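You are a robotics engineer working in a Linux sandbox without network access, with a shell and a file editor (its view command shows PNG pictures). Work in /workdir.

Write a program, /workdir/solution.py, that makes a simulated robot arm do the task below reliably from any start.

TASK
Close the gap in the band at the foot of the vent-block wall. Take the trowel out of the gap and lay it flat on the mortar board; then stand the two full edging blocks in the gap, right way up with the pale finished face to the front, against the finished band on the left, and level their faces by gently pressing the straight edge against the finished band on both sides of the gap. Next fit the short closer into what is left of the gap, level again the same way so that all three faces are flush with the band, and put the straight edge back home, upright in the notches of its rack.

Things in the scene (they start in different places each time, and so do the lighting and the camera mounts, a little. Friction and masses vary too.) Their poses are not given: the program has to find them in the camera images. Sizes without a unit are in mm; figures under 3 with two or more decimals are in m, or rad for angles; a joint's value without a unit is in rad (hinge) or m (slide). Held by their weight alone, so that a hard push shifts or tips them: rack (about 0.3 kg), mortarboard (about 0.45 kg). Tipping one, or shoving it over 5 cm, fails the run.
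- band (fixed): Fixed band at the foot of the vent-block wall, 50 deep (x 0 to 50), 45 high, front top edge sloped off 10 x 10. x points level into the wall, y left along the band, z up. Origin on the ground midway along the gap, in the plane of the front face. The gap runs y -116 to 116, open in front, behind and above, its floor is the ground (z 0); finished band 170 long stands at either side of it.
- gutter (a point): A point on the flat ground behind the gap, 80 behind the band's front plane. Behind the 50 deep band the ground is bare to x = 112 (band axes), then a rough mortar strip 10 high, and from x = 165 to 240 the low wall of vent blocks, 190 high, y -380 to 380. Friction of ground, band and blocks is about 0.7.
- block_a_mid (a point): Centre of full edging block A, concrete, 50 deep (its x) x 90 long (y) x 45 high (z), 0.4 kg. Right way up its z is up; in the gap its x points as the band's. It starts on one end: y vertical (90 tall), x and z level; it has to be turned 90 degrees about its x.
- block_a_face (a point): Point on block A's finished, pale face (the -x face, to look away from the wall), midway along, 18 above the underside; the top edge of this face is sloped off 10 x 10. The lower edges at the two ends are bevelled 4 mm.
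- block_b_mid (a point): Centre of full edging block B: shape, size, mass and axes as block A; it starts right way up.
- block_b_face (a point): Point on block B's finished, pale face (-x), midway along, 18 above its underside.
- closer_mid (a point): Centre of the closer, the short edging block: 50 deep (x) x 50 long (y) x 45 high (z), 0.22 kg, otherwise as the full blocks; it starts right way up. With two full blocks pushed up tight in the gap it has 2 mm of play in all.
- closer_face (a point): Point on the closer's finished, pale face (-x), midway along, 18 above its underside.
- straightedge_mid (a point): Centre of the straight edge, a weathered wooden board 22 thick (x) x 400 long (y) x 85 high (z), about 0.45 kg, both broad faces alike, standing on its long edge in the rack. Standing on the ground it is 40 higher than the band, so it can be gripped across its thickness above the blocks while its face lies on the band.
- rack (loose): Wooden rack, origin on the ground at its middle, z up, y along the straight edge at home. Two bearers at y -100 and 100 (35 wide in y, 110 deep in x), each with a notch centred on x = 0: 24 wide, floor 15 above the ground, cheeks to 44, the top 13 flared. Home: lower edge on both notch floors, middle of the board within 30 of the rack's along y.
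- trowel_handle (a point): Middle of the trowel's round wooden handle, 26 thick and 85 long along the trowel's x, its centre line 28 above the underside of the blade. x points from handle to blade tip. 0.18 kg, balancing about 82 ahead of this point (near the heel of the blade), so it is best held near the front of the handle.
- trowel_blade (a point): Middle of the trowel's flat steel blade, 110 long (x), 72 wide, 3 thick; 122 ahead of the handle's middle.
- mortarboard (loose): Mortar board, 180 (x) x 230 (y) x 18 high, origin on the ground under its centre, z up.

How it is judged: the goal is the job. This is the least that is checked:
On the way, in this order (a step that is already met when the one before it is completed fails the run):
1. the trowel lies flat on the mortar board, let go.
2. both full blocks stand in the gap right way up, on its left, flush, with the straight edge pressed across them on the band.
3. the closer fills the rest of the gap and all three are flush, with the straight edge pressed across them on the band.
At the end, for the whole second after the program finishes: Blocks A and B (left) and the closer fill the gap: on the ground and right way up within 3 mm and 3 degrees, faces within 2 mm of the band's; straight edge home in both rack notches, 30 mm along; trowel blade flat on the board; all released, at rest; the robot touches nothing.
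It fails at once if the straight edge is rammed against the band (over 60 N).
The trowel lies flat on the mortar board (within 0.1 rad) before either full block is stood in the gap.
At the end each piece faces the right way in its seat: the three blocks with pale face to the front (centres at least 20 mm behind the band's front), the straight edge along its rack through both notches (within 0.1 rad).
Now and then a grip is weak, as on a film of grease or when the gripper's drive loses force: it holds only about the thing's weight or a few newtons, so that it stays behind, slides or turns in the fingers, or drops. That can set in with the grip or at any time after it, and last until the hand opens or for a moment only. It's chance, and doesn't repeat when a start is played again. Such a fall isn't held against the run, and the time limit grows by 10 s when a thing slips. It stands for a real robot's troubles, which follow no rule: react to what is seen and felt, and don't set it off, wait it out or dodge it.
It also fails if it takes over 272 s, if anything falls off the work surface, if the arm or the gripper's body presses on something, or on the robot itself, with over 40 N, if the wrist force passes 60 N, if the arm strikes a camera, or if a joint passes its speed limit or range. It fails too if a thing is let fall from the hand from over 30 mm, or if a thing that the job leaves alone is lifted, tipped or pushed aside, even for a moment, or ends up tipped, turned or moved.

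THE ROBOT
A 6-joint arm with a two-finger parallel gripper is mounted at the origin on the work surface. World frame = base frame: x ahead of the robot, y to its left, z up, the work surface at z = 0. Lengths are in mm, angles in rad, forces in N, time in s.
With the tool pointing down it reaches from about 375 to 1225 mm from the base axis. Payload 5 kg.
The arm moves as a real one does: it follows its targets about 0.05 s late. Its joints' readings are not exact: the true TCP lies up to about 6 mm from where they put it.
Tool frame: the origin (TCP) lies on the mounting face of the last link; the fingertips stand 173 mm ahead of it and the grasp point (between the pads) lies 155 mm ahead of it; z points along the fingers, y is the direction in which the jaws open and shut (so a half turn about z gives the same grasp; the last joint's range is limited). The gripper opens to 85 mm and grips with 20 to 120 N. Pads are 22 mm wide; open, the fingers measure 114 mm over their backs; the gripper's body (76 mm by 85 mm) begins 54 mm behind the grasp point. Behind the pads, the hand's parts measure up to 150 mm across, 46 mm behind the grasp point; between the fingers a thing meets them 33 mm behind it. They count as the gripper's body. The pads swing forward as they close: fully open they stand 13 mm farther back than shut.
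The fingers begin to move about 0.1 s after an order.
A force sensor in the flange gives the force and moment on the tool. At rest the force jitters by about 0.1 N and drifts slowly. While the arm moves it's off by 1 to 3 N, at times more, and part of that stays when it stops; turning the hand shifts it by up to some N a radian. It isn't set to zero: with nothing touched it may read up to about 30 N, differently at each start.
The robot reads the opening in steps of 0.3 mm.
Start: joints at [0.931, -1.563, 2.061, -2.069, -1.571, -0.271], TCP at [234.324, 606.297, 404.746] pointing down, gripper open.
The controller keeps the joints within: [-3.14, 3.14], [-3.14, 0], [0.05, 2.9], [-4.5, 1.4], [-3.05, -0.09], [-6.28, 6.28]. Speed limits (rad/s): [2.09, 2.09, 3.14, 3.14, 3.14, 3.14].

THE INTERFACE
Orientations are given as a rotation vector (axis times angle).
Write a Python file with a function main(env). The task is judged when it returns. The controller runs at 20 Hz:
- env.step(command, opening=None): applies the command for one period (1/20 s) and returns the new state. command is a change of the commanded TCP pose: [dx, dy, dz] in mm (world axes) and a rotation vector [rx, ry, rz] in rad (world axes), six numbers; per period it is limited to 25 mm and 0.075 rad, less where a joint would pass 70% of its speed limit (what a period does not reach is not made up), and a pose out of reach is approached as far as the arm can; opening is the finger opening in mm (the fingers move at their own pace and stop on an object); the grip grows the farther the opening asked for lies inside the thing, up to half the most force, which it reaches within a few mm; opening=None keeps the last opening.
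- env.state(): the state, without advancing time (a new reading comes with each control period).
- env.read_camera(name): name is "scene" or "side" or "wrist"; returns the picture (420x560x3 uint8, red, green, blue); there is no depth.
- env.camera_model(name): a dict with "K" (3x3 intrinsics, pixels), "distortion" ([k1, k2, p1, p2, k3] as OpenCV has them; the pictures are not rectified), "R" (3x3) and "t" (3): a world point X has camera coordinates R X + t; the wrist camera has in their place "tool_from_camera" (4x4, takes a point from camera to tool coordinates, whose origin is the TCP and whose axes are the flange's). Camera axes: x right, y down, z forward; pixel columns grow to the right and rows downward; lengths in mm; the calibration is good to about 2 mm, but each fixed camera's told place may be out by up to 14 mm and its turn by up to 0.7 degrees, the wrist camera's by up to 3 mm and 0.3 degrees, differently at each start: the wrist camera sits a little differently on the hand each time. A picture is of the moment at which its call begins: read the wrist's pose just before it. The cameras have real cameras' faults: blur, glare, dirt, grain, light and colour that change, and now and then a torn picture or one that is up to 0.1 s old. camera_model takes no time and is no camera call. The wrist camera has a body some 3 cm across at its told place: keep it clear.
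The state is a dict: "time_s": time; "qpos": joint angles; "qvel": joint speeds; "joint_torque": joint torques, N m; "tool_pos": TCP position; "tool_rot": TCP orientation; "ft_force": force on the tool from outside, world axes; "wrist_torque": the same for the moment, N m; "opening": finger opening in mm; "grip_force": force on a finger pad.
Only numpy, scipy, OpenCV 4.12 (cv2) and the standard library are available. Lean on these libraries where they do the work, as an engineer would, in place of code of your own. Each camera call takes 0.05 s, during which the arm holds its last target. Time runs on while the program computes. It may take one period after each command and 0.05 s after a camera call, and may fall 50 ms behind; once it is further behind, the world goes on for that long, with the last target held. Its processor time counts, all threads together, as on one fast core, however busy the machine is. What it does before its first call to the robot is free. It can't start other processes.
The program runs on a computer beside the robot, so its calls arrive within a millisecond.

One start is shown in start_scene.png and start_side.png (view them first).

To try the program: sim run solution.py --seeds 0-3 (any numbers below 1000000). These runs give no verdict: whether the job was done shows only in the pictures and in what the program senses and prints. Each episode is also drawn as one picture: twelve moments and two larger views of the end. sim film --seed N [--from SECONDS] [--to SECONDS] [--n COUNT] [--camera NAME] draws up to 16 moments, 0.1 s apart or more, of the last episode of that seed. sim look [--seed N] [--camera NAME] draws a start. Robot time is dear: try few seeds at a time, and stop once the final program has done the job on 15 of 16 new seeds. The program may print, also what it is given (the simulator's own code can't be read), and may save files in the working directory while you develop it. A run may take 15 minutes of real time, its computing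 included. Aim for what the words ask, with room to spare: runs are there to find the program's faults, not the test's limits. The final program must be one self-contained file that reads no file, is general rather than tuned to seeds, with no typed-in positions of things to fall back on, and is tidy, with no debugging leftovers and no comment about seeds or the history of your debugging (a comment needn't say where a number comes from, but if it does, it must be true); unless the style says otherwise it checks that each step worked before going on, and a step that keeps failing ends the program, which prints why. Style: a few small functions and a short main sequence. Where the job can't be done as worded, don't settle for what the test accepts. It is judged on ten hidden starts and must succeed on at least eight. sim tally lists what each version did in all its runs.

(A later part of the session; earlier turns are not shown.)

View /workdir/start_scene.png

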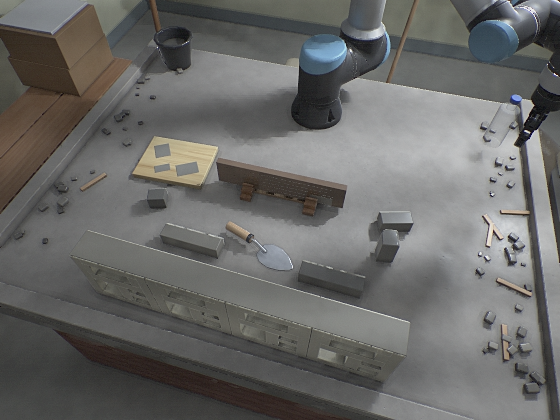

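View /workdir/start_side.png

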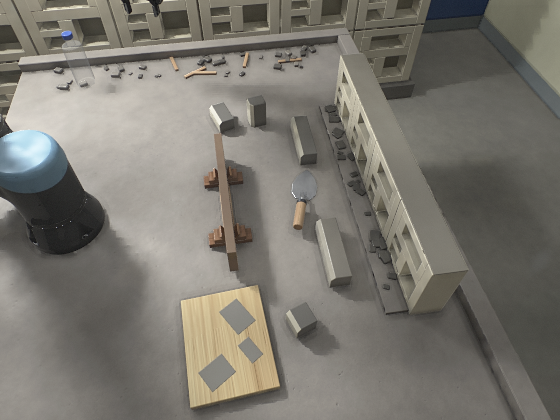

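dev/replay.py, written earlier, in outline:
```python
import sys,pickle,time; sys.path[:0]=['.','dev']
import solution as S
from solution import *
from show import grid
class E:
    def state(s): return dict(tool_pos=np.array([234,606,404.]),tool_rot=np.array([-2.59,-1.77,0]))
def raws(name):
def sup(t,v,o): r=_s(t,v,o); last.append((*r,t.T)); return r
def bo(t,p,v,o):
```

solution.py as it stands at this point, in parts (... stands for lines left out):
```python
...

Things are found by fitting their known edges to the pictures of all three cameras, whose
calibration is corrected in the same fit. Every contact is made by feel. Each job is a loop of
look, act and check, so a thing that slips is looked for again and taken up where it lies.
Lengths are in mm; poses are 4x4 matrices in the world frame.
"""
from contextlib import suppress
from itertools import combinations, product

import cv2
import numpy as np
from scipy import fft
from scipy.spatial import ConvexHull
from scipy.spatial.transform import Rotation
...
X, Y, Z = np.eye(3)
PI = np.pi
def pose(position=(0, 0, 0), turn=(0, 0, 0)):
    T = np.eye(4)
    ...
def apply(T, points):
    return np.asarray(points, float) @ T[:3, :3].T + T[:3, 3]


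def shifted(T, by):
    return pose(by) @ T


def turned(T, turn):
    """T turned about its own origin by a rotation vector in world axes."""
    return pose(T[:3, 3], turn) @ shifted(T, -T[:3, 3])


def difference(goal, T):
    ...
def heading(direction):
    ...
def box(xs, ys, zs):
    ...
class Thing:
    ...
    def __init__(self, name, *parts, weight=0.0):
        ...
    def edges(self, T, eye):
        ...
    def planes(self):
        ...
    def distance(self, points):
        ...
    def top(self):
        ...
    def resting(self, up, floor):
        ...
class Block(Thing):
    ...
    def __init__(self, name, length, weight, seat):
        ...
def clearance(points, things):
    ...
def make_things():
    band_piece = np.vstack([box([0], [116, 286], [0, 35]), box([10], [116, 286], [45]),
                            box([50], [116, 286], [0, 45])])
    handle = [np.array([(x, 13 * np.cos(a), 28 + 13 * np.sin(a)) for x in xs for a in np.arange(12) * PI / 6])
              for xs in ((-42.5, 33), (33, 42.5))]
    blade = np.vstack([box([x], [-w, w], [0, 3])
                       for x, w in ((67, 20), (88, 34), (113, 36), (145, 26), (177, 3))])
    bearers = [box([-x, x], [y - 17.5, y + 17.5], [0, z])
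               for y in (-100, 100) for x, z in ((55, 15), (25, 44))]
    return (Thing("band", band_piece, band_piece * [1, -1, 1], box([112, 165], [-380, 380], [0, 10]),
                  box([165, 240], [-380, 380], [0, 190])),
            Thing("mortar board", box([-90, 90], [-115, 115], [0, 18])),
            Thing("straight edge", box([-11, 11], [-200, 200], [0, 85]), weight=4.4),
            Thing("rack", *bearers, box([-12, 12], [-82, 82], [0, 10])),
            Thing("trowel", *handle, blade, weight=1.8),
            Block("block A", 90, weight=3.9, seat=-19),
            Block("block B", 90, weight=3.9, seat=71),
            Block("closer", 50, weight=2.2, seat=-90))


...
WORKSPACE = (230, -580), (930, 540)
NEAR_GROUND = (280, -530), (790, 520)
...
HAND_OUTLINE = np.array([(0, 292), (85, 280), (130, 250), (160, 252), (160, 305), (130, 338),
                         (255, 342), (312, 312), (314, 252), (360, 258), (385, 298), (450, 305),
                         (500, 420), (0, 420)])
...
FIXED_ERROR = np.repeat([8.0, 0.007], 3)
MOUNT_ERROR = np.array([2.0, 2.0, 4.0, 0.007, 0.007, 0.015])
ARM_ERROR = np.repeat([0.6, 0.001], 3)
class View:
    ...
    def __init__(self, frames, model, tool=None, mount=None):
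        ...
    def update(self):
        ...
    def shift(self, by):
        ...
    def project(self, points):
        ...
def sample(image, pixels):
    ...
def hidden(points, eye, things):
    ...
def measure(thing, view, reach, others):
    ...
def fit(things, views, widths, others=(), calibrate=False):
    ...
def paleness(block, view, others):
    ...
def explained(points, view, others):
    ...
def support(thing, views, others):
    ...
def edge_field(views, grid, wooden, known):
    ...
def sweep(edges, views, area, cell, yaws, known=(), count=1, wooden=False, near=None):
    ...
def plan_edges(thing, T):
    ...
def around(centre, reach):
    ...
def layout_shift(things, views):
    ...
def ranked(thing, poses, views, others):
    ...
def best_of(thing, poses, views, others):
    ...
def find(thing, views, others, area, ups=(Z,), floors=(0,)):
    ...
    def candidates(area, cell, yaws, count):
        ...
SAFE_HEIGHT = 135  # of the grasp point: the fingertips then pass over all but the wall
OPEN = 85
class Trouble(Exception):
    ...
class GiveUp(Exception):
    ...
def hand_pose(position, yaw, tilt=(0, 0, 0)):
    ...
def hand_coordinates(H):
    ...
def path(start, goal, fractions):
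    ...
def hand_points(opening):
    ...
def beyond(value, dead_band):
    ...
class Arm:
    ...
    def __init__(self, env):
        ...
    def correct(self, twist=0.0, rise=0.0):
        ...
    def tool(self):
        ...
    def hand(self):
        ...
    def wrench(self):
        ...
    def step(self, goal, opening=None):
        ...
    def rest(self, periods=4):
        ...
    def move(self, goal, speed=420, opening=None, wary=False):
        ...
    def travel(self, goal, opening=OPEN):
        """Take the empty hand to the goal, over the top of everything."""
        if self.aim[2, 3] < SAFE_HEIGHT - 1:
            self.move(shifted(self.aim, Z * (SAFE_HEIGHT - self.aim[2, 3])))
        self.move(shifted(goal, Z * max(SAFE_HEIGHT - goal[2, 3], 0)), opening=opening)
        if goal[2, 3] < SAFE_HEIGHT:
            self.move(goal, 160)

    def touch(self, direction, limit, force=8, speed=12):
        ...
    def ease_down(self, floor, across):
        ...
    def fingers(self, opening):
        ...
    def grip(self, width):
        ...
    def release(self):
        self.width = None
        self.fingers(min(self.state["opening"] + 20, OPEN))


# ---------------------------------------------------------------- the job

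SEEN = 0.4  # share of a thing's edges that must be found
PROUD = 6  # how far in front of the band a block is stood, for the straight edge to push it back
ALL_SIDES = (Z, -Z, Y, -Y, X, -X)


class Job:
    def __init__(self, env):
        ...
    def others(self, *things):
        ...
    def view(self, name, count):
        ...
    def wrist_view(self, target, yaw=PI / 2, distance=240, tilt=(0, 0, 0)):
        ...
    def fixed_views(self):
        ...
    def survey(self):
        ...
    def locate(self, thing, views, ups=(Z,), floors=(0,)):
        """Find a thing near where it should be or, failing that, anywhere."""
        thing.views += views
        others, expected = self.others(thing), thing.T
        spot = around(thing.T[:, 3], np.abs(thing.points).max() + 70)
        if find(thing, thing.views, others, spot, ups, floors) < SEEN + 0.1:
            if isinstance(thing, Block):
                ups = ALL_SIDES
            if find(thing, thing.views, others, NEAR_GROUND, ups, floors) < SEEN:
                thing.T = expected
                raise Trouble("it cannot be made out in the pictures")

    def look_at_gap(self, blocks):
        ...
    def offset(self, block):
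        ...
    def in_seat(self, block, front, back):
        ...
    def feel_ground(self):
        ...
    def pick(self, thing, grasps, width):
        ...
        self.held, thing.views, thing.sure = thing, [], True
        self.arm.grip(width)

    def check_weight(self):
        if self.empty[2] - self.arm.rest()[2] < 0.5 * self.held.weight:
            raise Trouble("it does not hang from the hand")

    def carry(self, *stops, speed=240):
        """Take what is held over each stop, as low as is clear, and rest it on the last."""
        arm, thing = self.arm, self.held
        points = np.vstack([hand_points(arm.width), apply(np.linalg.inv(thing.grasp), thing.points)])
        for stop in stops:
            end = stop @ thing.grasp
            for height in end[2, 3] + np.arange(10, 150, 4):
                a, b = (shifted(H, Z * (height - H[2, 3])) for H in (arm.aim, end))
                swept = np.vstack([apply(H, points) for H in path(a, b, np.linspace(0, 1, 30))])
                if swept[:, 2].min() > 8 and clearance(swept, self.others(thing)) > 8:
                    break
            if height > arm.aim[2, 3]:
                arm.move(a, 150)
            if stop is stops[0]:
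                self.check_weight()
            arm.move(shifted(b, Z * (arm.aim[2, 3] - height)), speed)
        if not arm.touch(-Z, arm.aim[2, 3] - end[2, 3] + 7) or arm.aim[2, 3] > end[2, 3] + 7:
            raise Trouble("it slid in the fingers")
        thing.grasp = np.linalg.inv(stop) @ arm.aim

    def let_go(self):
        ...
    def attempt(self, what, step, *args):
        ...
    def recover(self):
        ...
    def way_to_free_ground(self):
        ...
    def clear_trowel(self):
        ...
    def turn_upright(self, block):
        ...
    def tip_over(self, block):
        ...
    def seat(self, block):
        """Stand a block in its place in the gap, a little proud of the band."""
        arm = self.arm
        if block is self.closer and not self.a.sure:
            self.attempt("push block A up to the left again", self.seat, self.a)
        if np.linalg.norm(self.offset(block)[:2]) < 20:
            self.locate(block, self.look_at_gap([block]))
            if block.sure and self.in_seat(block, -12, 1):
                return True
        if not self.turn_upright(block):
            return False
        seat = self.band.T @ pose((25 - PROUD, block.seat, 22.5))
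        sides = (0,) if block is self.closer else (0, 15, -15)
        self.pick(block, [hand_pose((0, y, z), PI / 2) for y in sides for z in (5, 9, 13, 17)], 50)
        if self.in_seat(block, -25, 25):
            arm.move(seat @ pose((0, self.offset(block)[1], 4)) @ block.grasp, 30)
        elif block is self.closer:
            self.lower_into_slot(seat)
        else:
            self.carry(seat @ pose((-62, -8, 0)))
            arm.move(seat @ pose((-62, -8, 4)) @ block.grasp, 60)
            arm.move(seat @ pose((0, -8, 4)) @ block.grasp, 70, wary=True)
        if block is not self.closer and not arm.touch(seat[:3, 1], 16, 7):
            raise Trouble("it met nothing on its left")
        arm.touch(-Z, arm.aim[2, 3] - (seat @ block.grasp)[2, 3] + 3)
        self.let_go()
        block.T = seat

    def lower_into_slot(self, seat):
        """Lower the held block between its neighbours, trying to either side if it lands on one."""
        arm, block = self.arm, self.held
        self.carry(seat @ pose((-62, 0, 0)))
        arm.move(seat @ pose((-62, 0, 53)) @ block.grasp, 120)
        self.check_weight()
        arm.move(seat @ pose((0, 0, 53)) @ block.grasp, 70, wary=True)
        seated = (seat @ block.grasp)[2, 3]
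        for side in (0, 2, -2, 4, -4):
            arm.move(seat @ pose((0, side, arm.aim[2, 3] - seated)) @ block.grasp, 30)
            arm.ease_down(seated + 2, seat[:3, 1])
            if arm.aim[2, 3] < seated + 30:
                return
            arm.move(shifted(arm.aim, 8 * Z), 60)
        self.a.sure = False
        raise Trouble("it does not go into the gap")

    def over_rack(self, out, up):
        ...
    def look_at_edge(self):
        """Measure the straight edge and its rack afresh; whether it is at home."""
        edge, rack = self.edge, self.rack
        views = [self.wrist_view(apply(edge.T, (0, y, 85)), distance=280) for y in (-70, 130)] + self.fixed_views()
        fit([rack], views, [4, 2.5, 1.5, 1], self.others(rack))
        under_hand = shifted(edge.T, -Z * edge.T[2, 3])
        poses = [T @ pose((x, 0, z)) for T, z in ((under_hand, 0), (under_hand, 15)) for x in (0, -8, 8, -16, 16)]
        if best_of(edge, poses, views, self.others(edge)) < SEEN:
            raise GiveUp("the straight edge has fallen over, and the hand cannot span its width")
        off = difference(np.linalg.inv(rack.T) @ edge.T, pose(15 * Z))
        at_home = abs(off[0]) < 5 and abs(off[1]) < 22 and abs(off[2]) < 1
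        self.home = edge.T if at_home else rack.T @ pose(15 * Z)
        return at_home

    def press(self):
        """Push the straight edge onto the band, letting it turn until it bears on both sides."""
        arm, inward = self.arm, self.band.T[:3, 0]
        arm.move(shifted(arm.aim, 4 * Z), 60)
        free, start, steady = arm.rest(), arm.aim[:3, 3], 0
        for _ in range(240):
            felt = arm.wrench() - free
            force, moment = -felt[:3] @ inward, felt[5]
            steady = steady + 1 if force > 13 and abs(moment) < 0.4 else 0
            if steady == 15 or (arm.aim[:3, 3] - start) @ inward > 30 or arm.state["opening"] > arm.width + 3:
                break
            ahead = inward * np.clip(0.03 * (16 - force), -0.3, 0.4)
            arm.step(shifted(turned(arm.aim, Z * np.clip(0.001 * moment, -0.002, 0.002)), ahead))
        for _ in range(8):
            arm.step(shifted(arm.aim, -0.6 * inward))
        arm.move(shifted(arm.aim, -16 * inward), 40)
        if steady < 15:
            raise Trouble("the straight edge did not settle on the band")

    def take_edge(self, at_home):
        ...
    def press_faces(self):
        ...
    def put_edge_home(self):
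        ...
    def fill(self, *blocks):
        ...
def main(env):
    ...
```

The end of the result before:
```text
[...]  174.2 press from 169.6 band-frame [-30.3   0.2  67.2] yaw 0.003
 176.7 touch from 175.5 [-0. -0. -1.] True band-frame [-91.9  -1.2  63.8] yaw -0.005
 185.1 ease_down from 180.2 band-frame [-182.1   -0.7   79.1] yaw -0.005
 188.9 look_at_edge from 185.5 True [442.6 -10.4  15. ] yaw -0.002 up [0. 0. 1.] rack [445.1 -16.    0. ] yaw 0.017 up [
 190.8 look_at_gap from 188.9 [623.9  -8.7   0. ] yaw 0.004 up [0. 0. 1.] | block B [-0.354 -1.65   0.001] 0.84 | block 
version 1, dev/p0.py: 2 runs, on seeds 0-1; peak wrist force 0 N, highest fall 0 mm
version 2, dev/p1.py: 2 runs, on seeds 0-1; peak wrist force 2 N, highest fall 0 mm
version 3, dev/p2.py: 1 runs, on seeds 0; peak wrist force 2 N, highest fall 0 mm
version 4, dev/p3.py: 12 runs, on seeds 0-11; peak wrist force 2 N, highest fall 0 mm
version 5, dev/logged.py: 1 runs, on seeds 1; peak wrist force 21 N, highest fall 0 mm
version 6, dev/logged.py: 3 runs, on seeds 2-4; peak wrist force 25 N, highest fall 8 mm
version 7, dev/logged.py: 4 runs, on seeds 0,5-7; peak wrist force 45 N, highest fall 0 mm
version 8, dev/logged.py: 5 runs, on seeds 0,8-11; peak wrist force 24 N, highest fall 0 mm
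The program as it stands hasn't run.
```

```bash
cd /workdir; cat > dev/rackfit.py <<'E'
from replay import *
data=[]
for s in (3,5,8,10,11):
    L,VS,F=pickle.load(open(f'data/r{s}.pkl','rb'))
    def gv(n):
        png,model,tool,T,t=VS[n]; v=View([cv2.imdecode(png,1)],model,tool,None if tool is None else np.zeros(6)); v.T=T; return v
    t,label,ns,Ts=[f for f in F if f[1]=='edge'][0]
    th=make_things()
    for x,T in zip(th,Ts): x.T=T
    V=[gv(n) for n in ns[:2]+[3,4,5]]
    e=th[2]; fit([e],V,[1.5,1]); dy=(np.linalg.inv(e.T)@th[3].T)[1,3]
    data.append((V,e,e.T@pose((0,dy,-15))))
R=np.zeros((45,52))
for V,e,T in data:
  for v in V:
    for y0 in (-100,100):
      for sg in (1,-1):
        xs,zs=np.arange(12,64),np.arange(2,47)
        P=np.stack(np.broadcast_arrays(sg*xs[None,:,None],y0+np.linspace(-13,13,8)[None,None],zs[:,None,None]),-1).astype(float)
        P=apply(T,P); px=v.project(P)
        if not sample(v.usable,px.reshape(45,-1,2)).all() : continue
        if sg*(np.linalg.inv(T)@v.T[:,3])[0]<-10: continue
        I=sample(v.image,px.reshape(45,-1,2)).reshape(45,52,8,3).mean(2)
        g=np.linalg.norm(np.gradient(I,axis=1),axis=2); R+=g/(g+6)
cv2.imwrite('m1.png',cv2.resize(cv2.normalize(R[::-1],None,0,255,cv2.NORM_MINMAX).astype('u1'),None,fx=10,fy=10,interpolation=0))
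L,VS,F=pickle.load(open(f'data/r1.pkl','rb')) if 0 else (0,0,0)
out=[]
for V,e,T in data[:3]:
    v=V[3]; th=make_things(); th[3].T=T; c=(v.project(apply(T,(0,-100,20)))*5).astype(int)
    out+=[draw_[max(c[1]-250,0):,c[0]-200:c[0]+200][:500] for draw_ in (cv2.resize(v.image.astype('u1')[...,::-1],None,fx=5,fy=5,interpolation=cv2.INTER_CUBIC),__import__('t1').draw(v,[th[3],e],5))]
cv2.imwrite('m0.png',np.hstack(out))
E
OMP_NUM_THREADS=1 python3 dev/rackfit.py; python3 -c "
import cv2,numpy as np
a=cv2.imread('m0.png');b=cv2.imread('m1.png');b=np.pad(b,((0,0),(0,a.shape[1]-b.shape[1]),(0,0)));cv2.imwrite('m0.png',np.vstack([a,b]))"
```

View /workdir/m0.png

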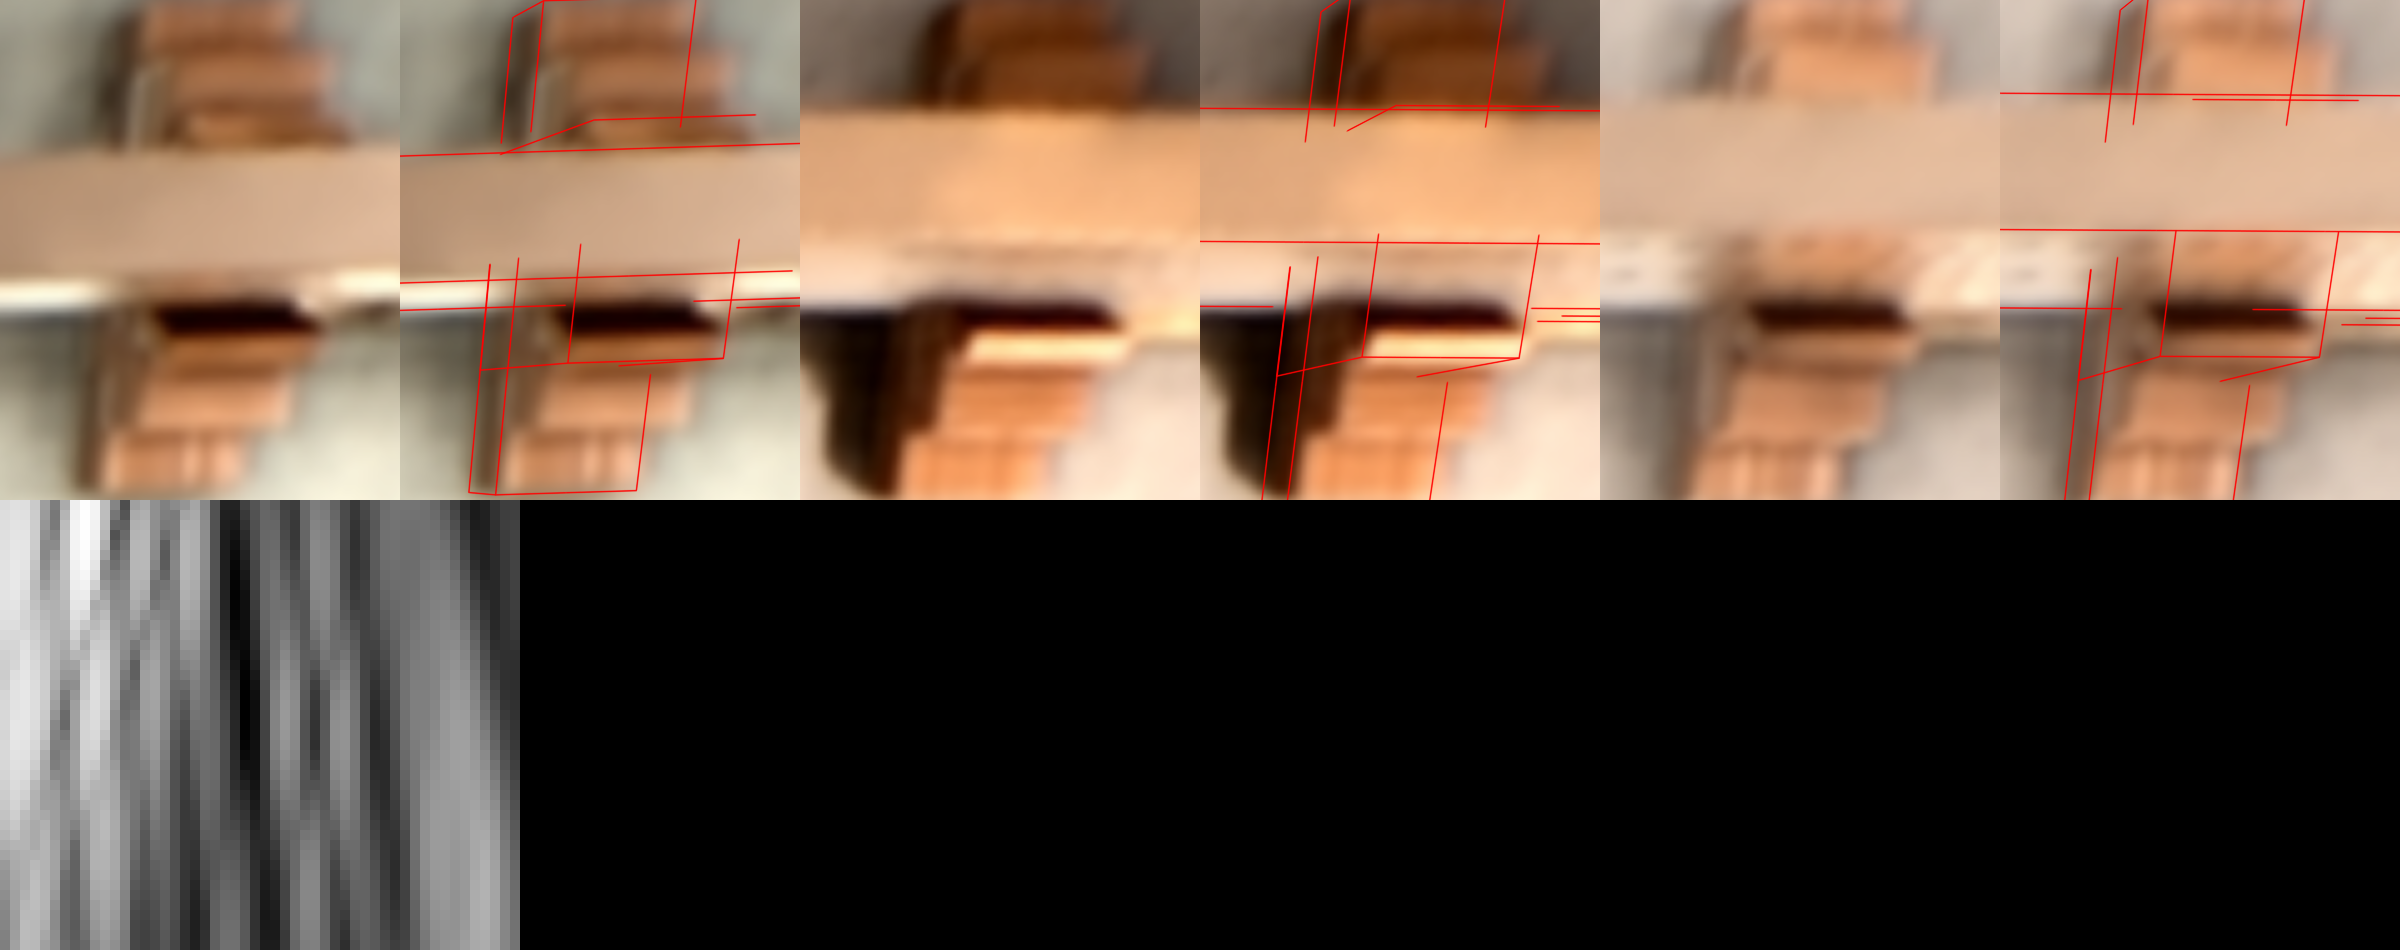

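```bash
cd /workdir; python3 - <<'E'
s=open('dev/a_vision.py').read()
def rep(a,b,new):
    global s
    i=s.index(a); j=s.index(b,i) if b else len(s); s=s[:i]+new+s[j:]
rep("    bearers = [","    return (Thing",'''    steps = ((-55, 55), (0, 15)), ((-40, 40), (15, 32)), ((-26, -19), (32, 44)), ((19, 26), (32, 44))
    bearers = [box(xs, [y - 17.5, y + 17.5], zs) for y in (-100, 100) for xs, zs in steps]
''')
open('dev/a_vision.py','w').write(s)
s=open('dev/b_robot.py').read()
rep("    def carry(self","            if height > arm.aim",'''    def is_clear(self, start, end, height):
        """Whether the hand and what it holds can go between two poses at this height."""
        held = apply(np.linalg.inv(self.held.grasp), self.held.points)
        points = np.vstack([hand_points(self.arm.width), held])
        level = path(at_height(start, height), at_height(end, height), np.linspace(0, 1, 30))
        swept = np.vstack([apply(H, points) for H in level])
        return swept[:, 2].min() > 8 and all(thing.distance(swept) > 8 for thing in self.others(self.held))

    def low_way(self, goal):
        """The stops to the goal, with one on the way if that keeps the held block near the ground."""
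        start, grasp = self.arm.aim, self.held.grasp
        height, side = (goal @ grasp)[2, 3] + 10, np.sign((start - goal)[1, 3])
        ways = [[goal]] + [[self.band.T @ pose((x, side * y, 22.5)), goal]
                           for y in (280, 220, 340, 420) for x in (-70, -110)]
        for way in ways:
            if all(self.is_clear(a, b, height) for a, b in pairwise([start, *(T @ grasp for T in way)])):
                return way
        return [goal]

    def carry(self, *stops, speed=240):
        """Take what is held over each stop, as low as is clear, and rest it on the last."""
        arm, thing = self.arm, self.held
        for stop in stops:
            end = stop @ thing.grasp
            heights = end[2, 3] + np.arange(10, 150, 5)
            height = next((h for h in heights if self.is_clear(arm.aim, end, h)), heights[-1])
''')
s=s.replace("arm.move(a, 150)","arm.move(at_height(arm.aim, height), 150)").replace("arm.move(shifted(b, Z * (arm.aim[2, 3] - height)), speed)","arm.move(at_height(end, arm.aim[2, 3]), speed)")
s=s.replace("self.carry(seat @ pose((-62, -8, 0)))","self.carry(*self.low_way(seat @ pose((-62, -8, 0))))").replace("self.carry(seat @ pose((-62, 0, 0)))","self.carry(*self.low_way(seat @ pose((-62, 0, 0))))")
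s=s.replace("self.move(shifted(self.aim, Z * (SAFE_HEIGHT - self.aim[2, 3])))","self.move(at_height(self.aim, SAFE_HEIGHT))").replace("self.move(shifted(goal, Z * max(SAFE_HEIGHT - goal[2, 3], 0)), opening=opening)","self.move(at_height(goal, max(SAFE_HEIGHT, goal[2, 3])), opening=opening)")
rep("        under_hand = shifted(edge.T","    def press(self",'''        others, starts = self.others(edge), [at_height(edge.T, floor) for floor in (0, 15)]
        share = best_of(edge, [T @ pose(x * X) for T in starts for x in (0, -8, 8, -16, 16)], views, others)
        if share < PLAIN:
            yaws = np.arange(-0.4, 0.4, 0.02)
            poses = sweep(plan_edges(edge, np.eye(4)), views, WORKSPACE, 3, yaws, count=4, wooden=True)
            if best_of(edge, [edge.T, *poses], views, others) < SEEN:
                raise GiveUp("the straight edge has fallen over, and the hand cannot span its width")
        in_rack = rack.T @ pose(15 * Z)
        off = np.abs(difference(np.linalg.inv(in_rack) @ edge.T, np.eye(4)))
        at_home = (off[:3] < [9, 24, 1]).all()
        if at_home:
            self.home = edge.T
        elif self.home is None or np.abs(np.linalg.inv(in_rack) @ self.home @ [[0, 0], [-100, 100], [0, 0], [1, 1]])[0].max() > 4:
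            self.home = in_rack
        return at_home

''')
s=s.replace("SEEN = 0.4  # share of a thing's edges that must be found","SEEN, PLAIN = 0.36, 0.5  # share of a thing's edges found: the least, and enough to look no further").replace("< SEEN + 0.1:","< PLAIN:")
open('dev/b_robot.py','w').write(s)
s=open('dev/a_vision.py').read()
s=s.replace("combinations, product","combinations, pairwise, product").replace('''def turned(''','''def at_height(T, z):
    return shifted(T, (z - T[2, 3]) * Z)


def turned(''')
open('dev/a_vision.py','w').write(s)
E
cat dev/a_vision.py dev/b_robot.py > solution.py
cat > dev/edgereplay.py <<'E'
from replay import *
for s in sys.argv[1:]:
    L,VS,F=pickle.load(open(f'data/r{s}.pkl','rb'))
    def gv(n):
        png,model,tool,T,t=VS[n]; v=View([cv2.imdecode(png,1)],model,tool,None if tool is None else np.zeros(6)); v.T=T; return v
    o=[]
    for i,(t,label,ns,Ts) in enumerate(F):
        if label=='edge':
            j=Job(E())
            for x,T in zip(j.things,Ts): x.T=T
            it=iter(ns); j.wrist_view=lambda *a,**k: gv(next(it)); j.fixed_views=lambda:[gv(n) for n in ns[2:]]
            j.look_at_edge(); o.append(difference(np.linalg.inv(j.rack.T)@j.edge.T,np.eye(4))[[0,1,5]].round(3))
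    print(s,*o)
E
export OMP_NUM_THREADS=1 OPENBLAS_NUM_THREADS=1; python3 dev/edgereplay.py 0 4 5 8 9 10 11; python3 dev/replay.py r0 s0 r11| cut -c1-130; sed -n '/^# -* the job/,$p' solution.py
```

```text
0 [ 0.227 -7.68  -0.002] [ 0.781 -7.355  0.   ] [ 0.269 -7.464  0.001] [ 0.817 -7.18   0.001]
4 [-0.475  3.42   0.003] [0.69  3.751 0.005] [0.68  3.735 0.006] [172.238  31.892  -0.049] [ 0.965 -0.277  0.002]
5 [-0.544  9.302  0.008] [-0.744  9.541  0.008] [-0.693  9.446  0.007] [-0.734  9.321  0.008]
8 [-1.748 -7.478 -0.017] [-0.621 -7.641 -0.01 ] [ 0.115 -7.539 -0.004] [-0.641 -7.47  -0.01 ]
9 [-2.357  6.035 -0.025] [-1.989  6.033 -0.026] [-2.345  5.622 -0.025] [-2.204  5.819 -0.024]
10 [-0.739 -4.935  0.013] [-1.009 -5.159  0.021] [-0.61  -5.651  0.017] [-1.402 -6.835  0.023]
11 [-2.094  4.776 -0.013] [-1.593  4.854  0.018] [-1.524  5.146  0.015] [-2.348  5.967 -0.025]
r0 [-0.285 -0.685 -4.665  0.002 -0.002  0.021]
   trowel 15.3/0.60(629 -64 1.63 0) far 3.0/0.47(654 -57 -1.52 0) alt 3.0 => 15.3/0.60(629 -64 1.63 0) alt 3.0
   lock A 16.5/0.76(563 325 0.15 1) alt 10.6 => 16.5/0.76(563 325 0.15 1) alt 10.6 alt 10.6
   lock B 10.3/0.54(420 341 0.53 0) far 1.2/0.33(392 353 -0.94 0) alt 9.5 => 10.3/0.54(420 341 0.53 0) alt 9.5
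   closer 11.7/0.72(567 -343 -0.13 0) far 7.0/0.51(434 324 0.54 0) alt 7.0 => 11.7/0.72(567 -343 -0.13 0) alt 7.0
s0 [-0.085  0.729 -4.781  0.004 -0.002  0.022]
   trowel 14.9/0.61(629 -55 1.64 0) alt 4.3 => 14.9/0.61(629 -55 1.64 0) alt 4.3 alt 4.3
   lock A 10.5/0.66(564 328 0.07 1) alt 9.8 => 10.5/0.66(564 328 0.07 1) alt 9.8 alt 9.8
   lock B 9.7/0.57(419 343 0.65 0) far -1.0/0.26(368 399 2.32 0) alt 8.0 => 9.7/0.57(419 343 0.65 0) alt 8.0
   closer 11.3/0.71(567 -343 -0.09 0) far 5.0/0.48(430 332 -2.55 0) alt 6.6 => 11.3/0.71(567 -343 -0.09 0) alt 6.6
r11 [ 0.374 -1.392 -3.39  -0.    -0.007  0.016]
   trowel 24.4/0.54(591 -83 1.28 0) far -3.7/0.26(519 37 -0.24 0) alt -3.7 => 24.4/0.54(591 -83 1.28 0) alt -3.7
   lock A 25.8/0.65(579 316 0.30 1) alt 13.6 => 25.8/0.65(579 316 0.30 1) alt 13.6 alt 13.6
   lock B 19.5/0.75(436 358 -0.42 0) far 4.0/0.37(431 393 -2.10 0) alt 9.7 => 19.5/0.75(436 358 -0.42 0) alt 9.7
   closer 21.2/0.70(557 -337 0.31 0) alt 12.1 => 21.2/0.70(557 -337 0.31 0) alt 12.1 alt 12.1
# ---------------------------------------------------------------- the job

SEEN, PLAIN = 0.36, 0.5  # share of a thing's edges found: the least, and enough to look no further
PROUD = 6  # how far in front of the band a block is stood, for the straight edge to push it back
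ALL_SIDES = (Z, -Z, Y, -Y, X, -X)


class Job:
    def __init__(self, env):
        self.env, self.arm, self.mount = env, Arm(env), np.zeros(6)
        self.things = make_things()
        self.band, self.board, self.edge, self.rack, self.trowel, self.a, self.b, self.closer = self.things
        self.fixed, self.held, self.empty, self.home = [], None, None, None

    def others(self, *things):
        return [thing for thing in self.things if thing not in things and thing.T is not None]

    # ---- looking

    def view(self, name, count):
        wrist = (self.arm.tool(), self.mount) if name == "wrist" else ()
        return View([self.env.read_camera(name) for _ in range(count)], self.env.camera_model(name), *wrist)

    def wrist_view(self, target, yaw=PI / 2, distance=240, tilt=(0, 0, 0)):
        self.arm.travel(hand_pose(target[:3], yaw, tilt) @ pose((-68, -24, 123 - distance)))
        self.arm.rest(5)
        return self.view("wrist", 3)

    def fixed_views(self):
        views = [self.view("side", 4), self.view("scene", 4)]
        for view, first in zip(views, self.fixed):
            view.correction = first.correction
            view.update()
        return views

    def survey(self):
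        """Find the large things, correct the cameras by them, then find the small things."""
        band, board, edge, rack = large = self.things[:4]
        side, scene = self.fixed = [self.view("side", 6), self.view("scene", 6)]
        half_turn, origin = np.arange(-PI / 2, PI / 2, 0.025), np.eye(4)
        best_of(band, sweep(plan_edges(band, origin), [side], WORKSPACE, 4, half_turn / 3, count=3), [side], [])
        board.T = sweep(plan_edges(board, origin), [side], WORKSPACE, 4, half_turn, wooden=True)[0]
        fit([band, board], [side], [2.5, 1.5, 1])
        scene.shift(-layout_shift([band, board], [scene]))
        fit([band, board], self.fixed, [2.5, 2, 1.5, 1], calibrate=True)
        racked = np.vstack([plan_edges(rack, origin), plan_edges(edge, pose(15 * Z))])
        best_of(rack, sweep(racked, self.fixed, WORKSPACE, 4, half_turn, [band, board], 3, wooden=True),
                self.fixed, [band, board])
        edge.T = shifted(rack.T, 15 * Z)
        stops = (((-130, 350, 30), 1.57), ((-70, 130, 30), 2.4), ((-150, -330, 30), 3.14), ((-70, -60, 30), 1.57))
        wrist = [self.wrist_view(apply(band.T, target), yaw, 380) for target, yaw in stops]
        views, shift = self.fixed + wrist, layout_shift(large, wrist)
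        for thing in large:
            thing.T = shifted(thing.T, shift)
        for view in self.fixed:
            view.shift(shift)
        fit(large, views, [4, 3, 2.5, 2, 1.5, 1], calibrate=True)
        best_of(edge, [edge.T @ pose(Y * d) for d in range(-32, 33, 8)], views, self.others(edge))
        footprint = Thing("ground under the rack", box([-55, 55], [-117, 117], [-20, 20]))
        footprint.T = rack.T
        for thing, ups in ((self.trowel, [Z]), (self.closer, [Z]), (self.a, [Y, -Y]), (self.b, [Z])):
            find(thing, views, [footprint, *self.others(thing)], NEAR_GROUND, ups)
        for thing in self.things:
            thing.views = list(views)
            if thing.T is None or support(thing, views, self.others(thing))[1] < SEEN:
                raise GiveUp(f"the {thing.name} cannot be made out in the pictures")
        fit(self.things, views, [1.5, 1, 1], calibrate=True)
        self.arm.correct(twist=self.mount[5])

    def locate(self, thing, views, ups=(Z,), floors=(0,)):
        """Find a thing near where it should be or, failing that, anywhere."""
        thing.views += views
        others, expected = self.others(thing), thing.T
        spot = around(thing.T[:, 3], np.abs(thing.points).max() + 70)
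        if find(thing, thing.views, others, spot, ups, floors) < PLAIN:
            if isinstance(thing, Block):
                ups = ALL_SIDES
            if find(thing, thing.views, others, NEAR_GROUND, ups, floors) < SEEN:
                thing.T = expected
                raise Trouble("it cannot be made out in the pictures")

    def look_at_gap(self, blocks):
        """Measure the band and the blocks in it afresh."""
        middle = np.mean([block.seat for block in blocks])
        views = [self.wrist_view(apply(self.band.T, (20, middle, 30)), distance=270)] + self.fixed_views()
        pieces = Thing("finished band", *self.band.parts[:2])
        fit([self.band], views, [2.5, 1.5, 1], self.others(self.band))
        pieces.T = self.band.T
        fit([pieces, *blocks], views, [4, 2.5, 1.5, 1, 1], self.others(self.band, *blocks))
        self.band.T = pieces.T
        return views

    def offset(self, block):
        """Depth of the face behind the band's, way from the seat, height, and turn."""
        seat = self.band.T @ pose((25, block.seat, 22.5))
        return difference(np.linalg.inv(seat) @ block.T, np.eye(4))

    def in_seat(self, block, front, back):
        off = self.offset(block)
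        return front < off[0] < back and abs(off[1]) < 4 and abs(off[2]) < 1 and np.linalg.norm(off[3:]) < 0.06

    # ---- handling

    def feel_ground(self):
        """Touch the ground in the empty gap to learn the hand's true height."""
        self.arm.travel(hand_pose(apply(self.band.T, (0, 0, 28)), PI / 2), 0)
        if not self.arm.touch(-Z, 22, 5, 10):
            raise GiveUp("the ground is not where it should be")
        self.arm.correct(rise=18 - self.arm.hand()[2, 3])

    def pick(self, thing, grasps, width):
        """Grip the thing by the first of the grasps (poses in its frame) that has room."""
        hand, others = hand_points(width + 22), self.others(thing)
        room = [min(clearance(apply(thing.T @ grasp, hand), others), 5) for grasp in grasps]
        if max(room) < -3:
            raise Trouble("there is no room for the hand")
        thing.grasp = grasps[np.argmax(room)]
        self.arm.travel(thing.T @ thing.grasp, width + 22)
        self.empty = self.arm.rest()
        self.held, thing.views, thing.sure = thing, [], True
        self.arm.grip(width)

    def check_weight(self):
        if self.empty[2] - self.arm.rest()[2] < 0.5 * self.held.weight:
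            raise Trouble("it does not hang from the hand")

    def is_clear(self, start, end, height):
        """Whether the hand and what it holds can go between two poses at this height."""
        held = apply(np.linalg.inv(self.held.grasp), self.held.points)
        points = np.vstack([hand_points(self.arm.width), held])
        level = path(at_height(start, height), at_height(end, height), np.linspace(0, 1, 30))
        swept = np.vstack([apply(H, points) for H in level])
        return swept[:, 2].min() > 8 and all(thing.distance(swept) > 8 for thing in self.others(self.held))

    def low_way(self, goal):
        """The stops to the goal, with one on the way if that keeps the held block near the ground."""
        start, grasp = self.arm.aim, self.held.grasp
        height, side = (goal @ grasp)[2, 3] + 10, np.sign((start - goal)[1, 3])
        ways = [[goal]] + [[self.band.T @ pose((x, side * y, 22.5)), goal]
                           for y in (280, 220, 340, 420) for x in (-70, -110)]
        for way in ways:
            if all(self.is_clear(a, b, height) for a, b in pairwise([start, *(T @ grasp for T in way)])):
                return way
        return [goal]

    def carry(self, *stops, speed=240):
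        """Take what is held over each stop, as low as is clear, and rest it on the last."""
        arm, thing = self.arm, self.held
        for stop in stops:
            end = stop @ thing.grasp
            heights = end[2, 3] + np.arange(10, 150, 5)
            height = next((h for h in heights if self.is_clear(arm.aim, end, h)), heights[-1])
            if height > arm.aim[2, 3]:
                arm.move(at_height(arm.aim, height), 150)
            if stop is stops[0]:
                self.check_weight()
            arm.move(at_height(end, arm.aim[2, 3]), speed)
        if not arm.touch(-Z, arm.aim[2, 3] - end[2, 3] + 7) or arm.aim[2, 3] > end[2, 3] + 7:
            raise Trouble("it slid in the fingers")
        thing.grasp = np.linalg.inv(stop) @ arm.aim

    def let_go(self):
        """Open the hand, and expect what it held to lie under it."""
        thing, self.held = self.held, None
        moved = difference(self.arm.aim @ np.linalg.inv(thing.grasp), thing.T)
        thing.T = shifted(turned(thing.T, moved[5] * Z), (*moved[:2], 0))
        self.arm.release()

    def attempt(self, what, step, *args):
        """Run a step until it reports success, putting down what is held after any trouble."""
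        for _ in range(7):
            try:
                if step(*args):
                    print(f"{self.arm.state['time_s']:5.1f} s  done: {what}")
                    return
            except Trouble as trouble:
                print(f"{self.arm.state['time_s']:5.1f} s  {what}: {trouble}")
                self.recover()
        raise GiveUp(f"could not {what}")

    def recover(self):
        """Put down whatever is still in the hand, at a place where it can stand."""
        arm, thing = self.arm, self.held
        if thing is None:
            return
        with suppress(Trouble):
            if arm.width is not None:
                arm.move(shifted(arm.aim, self.way_to_free_ground()), 50)
                arm.touch(-Z, apply(arm.aim @ np.linalg.inv(thing.grasp), thing.points)[:, 2].min() + 3)
        thing.sure = False
        self.let_go()

    def way_to_free_ground(self):
        """The level shift that takes what is held off the rack's cheeks, or off the band."""
        hand, band = self.arm.aim[:, 3], self.band.T
        if self.held is self.edge:
            out = (np.linalg.inv(self.home) @ hand)[0]
            if out < 85:
                return self.home[:3, 0] * (-out if out < 12 else 88 - out)
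        depth, along, height, _ = np.linalg.inv(band) @ hand
        over_band = depth > -40 and abs(along) < 150 and height > 60
        return band[:3, 0] * (-43 - depth) * over_band

    # ---- steps: each looks first, and returns True if it finds its work done

    def clear_trowel(self):
        trowel, board = self.trowel, self.board
        view = self.wrist_view(apply(trowel.T, (50, 0, 20)), distance=290)
        self.locate(trowel, [view] + self.fixed_views(), floors=(0, 18))
        blade = apply(np.linalg.inv(board.T) @ trowel.T, (122, 0, 0))
        if abs(blade[0]) < 45 and abs(blade[1]) < 55 and blade[2] > 10:
            return True
        self.pick(trowel, [hand_pose((x, 0, 30), 0) for x in (25, 12, 0)], 26)
        goal = board.T @ pose((0, -100, 18), Z * PI / 2)
        beside = apply(np.linalg.inv(self.band.T), goal[:3, 3])[1]
        self.carry(self.band.T @ pose((-65, beside, 18), Z * PI / 2), goal)
        self.let_go()
        trowel.T = goal

    def turn_upright(self, block):
        """Look at a block from the front and from above; tip it over unless it is right way up."""
        target, up = block.T[:3, 3], block.T[2, :3].round()
        views = [self.wrist_view(target, distance=290, tilt=-0.45 * Y), self.wrist_view(target)]
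        ups, floors = ([up, -up], [0]) if block.sure else (ALL_SIDES, [0, 45])
        self.locate(block, views + self.fixed_views(), ups, floors)
        if block.T[2, 2] > 0.9:
            return True
        self.tip_over(block)

    def tip_over(self, block):
        """Turn a block by a quarter, towards right way up, and set it down on free ground."""
        up, half = block.T[2, :3].round(), block.half
        new_up = Z if up[1] or up[0] and block is self.closer else Y
        jaws, back = np.cross(up, new_up), (up + new_up) / np.sqrt(2)
        grasp = np.eye(4)
        grasp[:3] = np.c_[np.cross(back, jaws), jaws, -back, (up + new_up) * half - 24 * back]
        grasps = [grasp, grasp @ pose(turn=Z * PI)]
        grasps.sort(key=lambda g: abs(hand_coordinates(block.T @ g)[3] - PI / 2))
        tipped = block.T @ pose(turn=-jaws * PI / 2)
        tipped[2, 3] = half @ new_up
        self.pick(block, grasps, 2 * half @ abs(jaws))
        points = np.vstack([block.points, apply(block.grasp, hand_points(72))])
        spots = [shifted(tipped, (dx, dy, 0)) for dx, dy in product(range(-120, 121, 20), repeat=2)]
        goal = max(spots, key=lambda T: min(clearance(apply(T, points), self.others(block)), 40)
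                   - 0.15 * np.linalg.norm(T - tipped))
        self.carry(goal)
        self.let_go()
        block.T = goal

    def seat(self, block):
        """Stand a block in its place in the gap, a little proud of the band."""
        arm = self.arm
        if block is self.closer and not self.a.sure:
            self.attempt("push block A up to the left again", self.seat, self.a)
        if np.linalg.norm(self.offset(block)[:2]) < 20:
            self.locate(block, self.look_at_gap([block]))
            if block.sure and self.in_seat(block, -12, 1):
                return True
        if not self.turn_upright(block):
            return False
        seat = self.band.T @ pose((25 - PROUD, block.seat, 22.5))
        sides = (0,) if block is self.closer else (0, 15, -15)
        self.pick(block, [hand_pose((0, y, z), PI / 2) for y in sides for z in (5, 9, 13, 17)], 50)
        if self.in_seat(block, -25, 25):
            arm.move(seat @ pose((0, self.offset(block)[1], 4)) @ block.grasp, 30)
        elif block is self.closer:
            self.lower_into_slot(seat)
        else:
            self.carry(*self.low_way(seat @ pose((-62, -8, 0))))
            arm.move(seat @ pose((-62, -8, 4)) @ block.grasp, 60)
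            arm.move(seat @ pose((0, -8, 4)) @ block.grasp, 70, wary=True)
        if block is not self.closer and not arm.touch(seat[:3, 1], 16, 7):
            raise Trouble("it met nothing on its left")
        arm.touch(-Z, arm.aim[2, 3] - (seat @ block.grasp)[2, 3] + 3)
        self.let_go()
        block.T = seat

    def lower_into_slot(self, seat):
        """Lower the held block between its neighbours, trying to either side if it lands on one."""
        arm, block = self.arm, self.held
        self.carry(*self.low_way(seat @ pose((-62, 0, 0))))
        arm.move(seat @ pose((-62, 0, 53)) @ block.grasp, 120)
        self.check_weight()
        arm.move(seat @ pose((0, 0, 53)) @ block.grasp, 70, wary=True)
        seated = (seat @ block.grasp)[2, 3]
        for side in (0, 2, -2, 4, -4):
            arm.move(seat @ pose((0, side, arm.aim[2, 3] - seated)) @ block.grasp, 30)
            arm.ease_down(seated + 2, seat[:3, 1])
            if arm.aim[2, 3] < seated + 30:
                return
            arm.move(shifted(arm.aim, 8 * Z), 60)
        self.a.sure = False
        raise Trouble("it does not go into the gap")

    def over_rack(self, out, up):
        """The hand's pose that holds the straight edge so far out of, and above, its home."""
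        return self.home @ pose((out, 0, up)) @ self.edge.grasp

    def look_at_edge(self):
        """Measure the straight edge and its rack afresh; whether it is at home."""
        edge, rack = self.edge, self.rack
        views = [self.wrist_view(apply(edge.T, (0, y, 85)), distance=280) for y in (-70, 130)] + self.fixed_views()
        fit([rack], views, [4, 2.5, 1.5, 1], self.others(rack))
        others, starts = self.others(edge), [at_height(edge.T, floor) for floor in (0, 15)]
        share = best_of(edge, [T @ pose(x * X) for T in starts for x in (0, -8, 8, -16, 16)], views, others)
        if share < PLAIN:
            yaws = np.arange(-0.4, 0.4, 0.02)
            poses = sweep(plan_edges(edge, np.eye(4)), views, WORKSPACE, 3, yaws, count=4, wooden=True)
            if best_of(edge, [edge.T, *poses], views, others) < SEEN:
                raise GiveUp("the straight edge has fallen over, and the hand cannot span its width")
        in_rack = rack.T @ pose(15 * Z)
        off = np.abs(difference(np.linalg.inv(in_rack) @ edge.T, np.eye(4)))
        at_home = (off[:3] < [9, 24, 1]).all()
        if at_home:
            self.home = edge.T
        elif self.home is None or np.abs(np.linalg.inv(in_rack) @ self.home @ [[0, 0], [-100, 100], [0, 0], [1, 1]])[0].max() > 4:
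            self.home = in_rack
        return at_home

    def press(self):
        """Push the straight edge onto the band, letting it turn until it bears on both sides."""
        arm, inward = self.arm, self.band.T[:3, 0]
        arm.move(shifted(arm.aim, 4 * Z), 60)
        free, start, steady = arm.rest(), arm.aim[:3, 3], 0
        for _ in range(240):
            felt = arm.wrench() - free
            force, moment = -felt[:3] @ inward, felt[5]
            steady = steady + 1 if force > 13 and abs(moment) < 0.4 else 0
            if steady == 15 or (arm.aim[:3, 3] - start) @ inward > 30 or arm.state["opening"] > arm.width + 3:
                break
            ahead = inward * np.clip(0.03 * (16 - force), -0.3, 0.4)
            arm.step(shifted(turned(arm.aim, Z * np.clip(0.001 * moment, -0.002, 0.002)), ahead))
        for _ in range(8):
            arm.step(shifted(arm.aim, -0.6 * inward))
        arm.move(shifted(arm.aim, -16 * inward), 40)
        if steady < 15:
            raise Trouble("the straight edge did not settle on the band")

    def take_edge(self, at_home):
        """Grip the straight edge at its middle, and lift it out if it is in the rack."""
        self.pick(self.edge, [hand_pose((0, 0, 64), PI / 2)], 22)
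        if at_home:
            self.arm.move(self.over_rack(0, 39), 100)
            self.check_weight()
            self.arm.move(self.over_rack(42, 39), 70, wary=True)
            down_the_steps = (self.over_rack(88, -3) - self.arm.aim)[:3, 3]
            length = np.linalg.norm(down_the_steps)
            if self.arm.touch(down_the_steps / length, length, 5, 20):
                raise Trouble("it came down on the rack")

    def press_faces(self):
        self.take_edge(self.look_at_edge())
        self.carry(self.band.T @ pose((-11 - PROUD - 10, 0, 0)), speed=120)
        self.press()
        return True

    def put_edge_home(self):
        arm = self.arm
        if self.held is None:
            if self.look_at_edge():
                return True
            self.take_edge(False)
        self.carry(self.home @ pose((90, 0, -15)), speed=120)
        arm.move(self.over_rack(88, -3), 80)
        self.check_weight()
        arm.move(self.over_rack(42, 39), 70, wary=True)
        self.check_weight()
        arm.move(self.over_rack(0, 39), 70, wary=True)
        seated = self.over_rack(0, 0)[2, 3]
        arm.ease_down(seated - 3, self.home[:3, 0])
        if arm.aim[2, 3] > seated + 20:
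            raise Trouble("it does not go into the notches")
        self.let_go()
        self.edge.T = self.home

    def fill(self, *blocks):
        """Seat the blocks and level them; whether they then stand flush."""
        for block in blocks:
            if not self.in_seat(block, -12, 1.7):
                self.attempt(f"stand {block.name} in the gap", self.seat, block)
        self.attempt("press the straight edge on the band", self.press_faces)
        self.attempt("put the straight edge home", self.put_edge_home)
        self.look_at_gap(blocks)
        return all(self.in_seat(block, -2, 1.7) for block in blocks)


def main(env):
    job = Job(env)
    try:
        job.survey()
        job.attempt("lay the trowel on the board", job.clear_trowel)
        job.feel_ground()
        job.attempt("turn block A right way up", job.turn_upright, job.a)
        job.attempt("level the two full blocks", job.fill, job.b, job.a)
        job.attempt("level all three blocks", job.fill, job.b, job.a, job.closer)
    except GiveUp as reason:
        print(f"Stopped: {reason}.")
```

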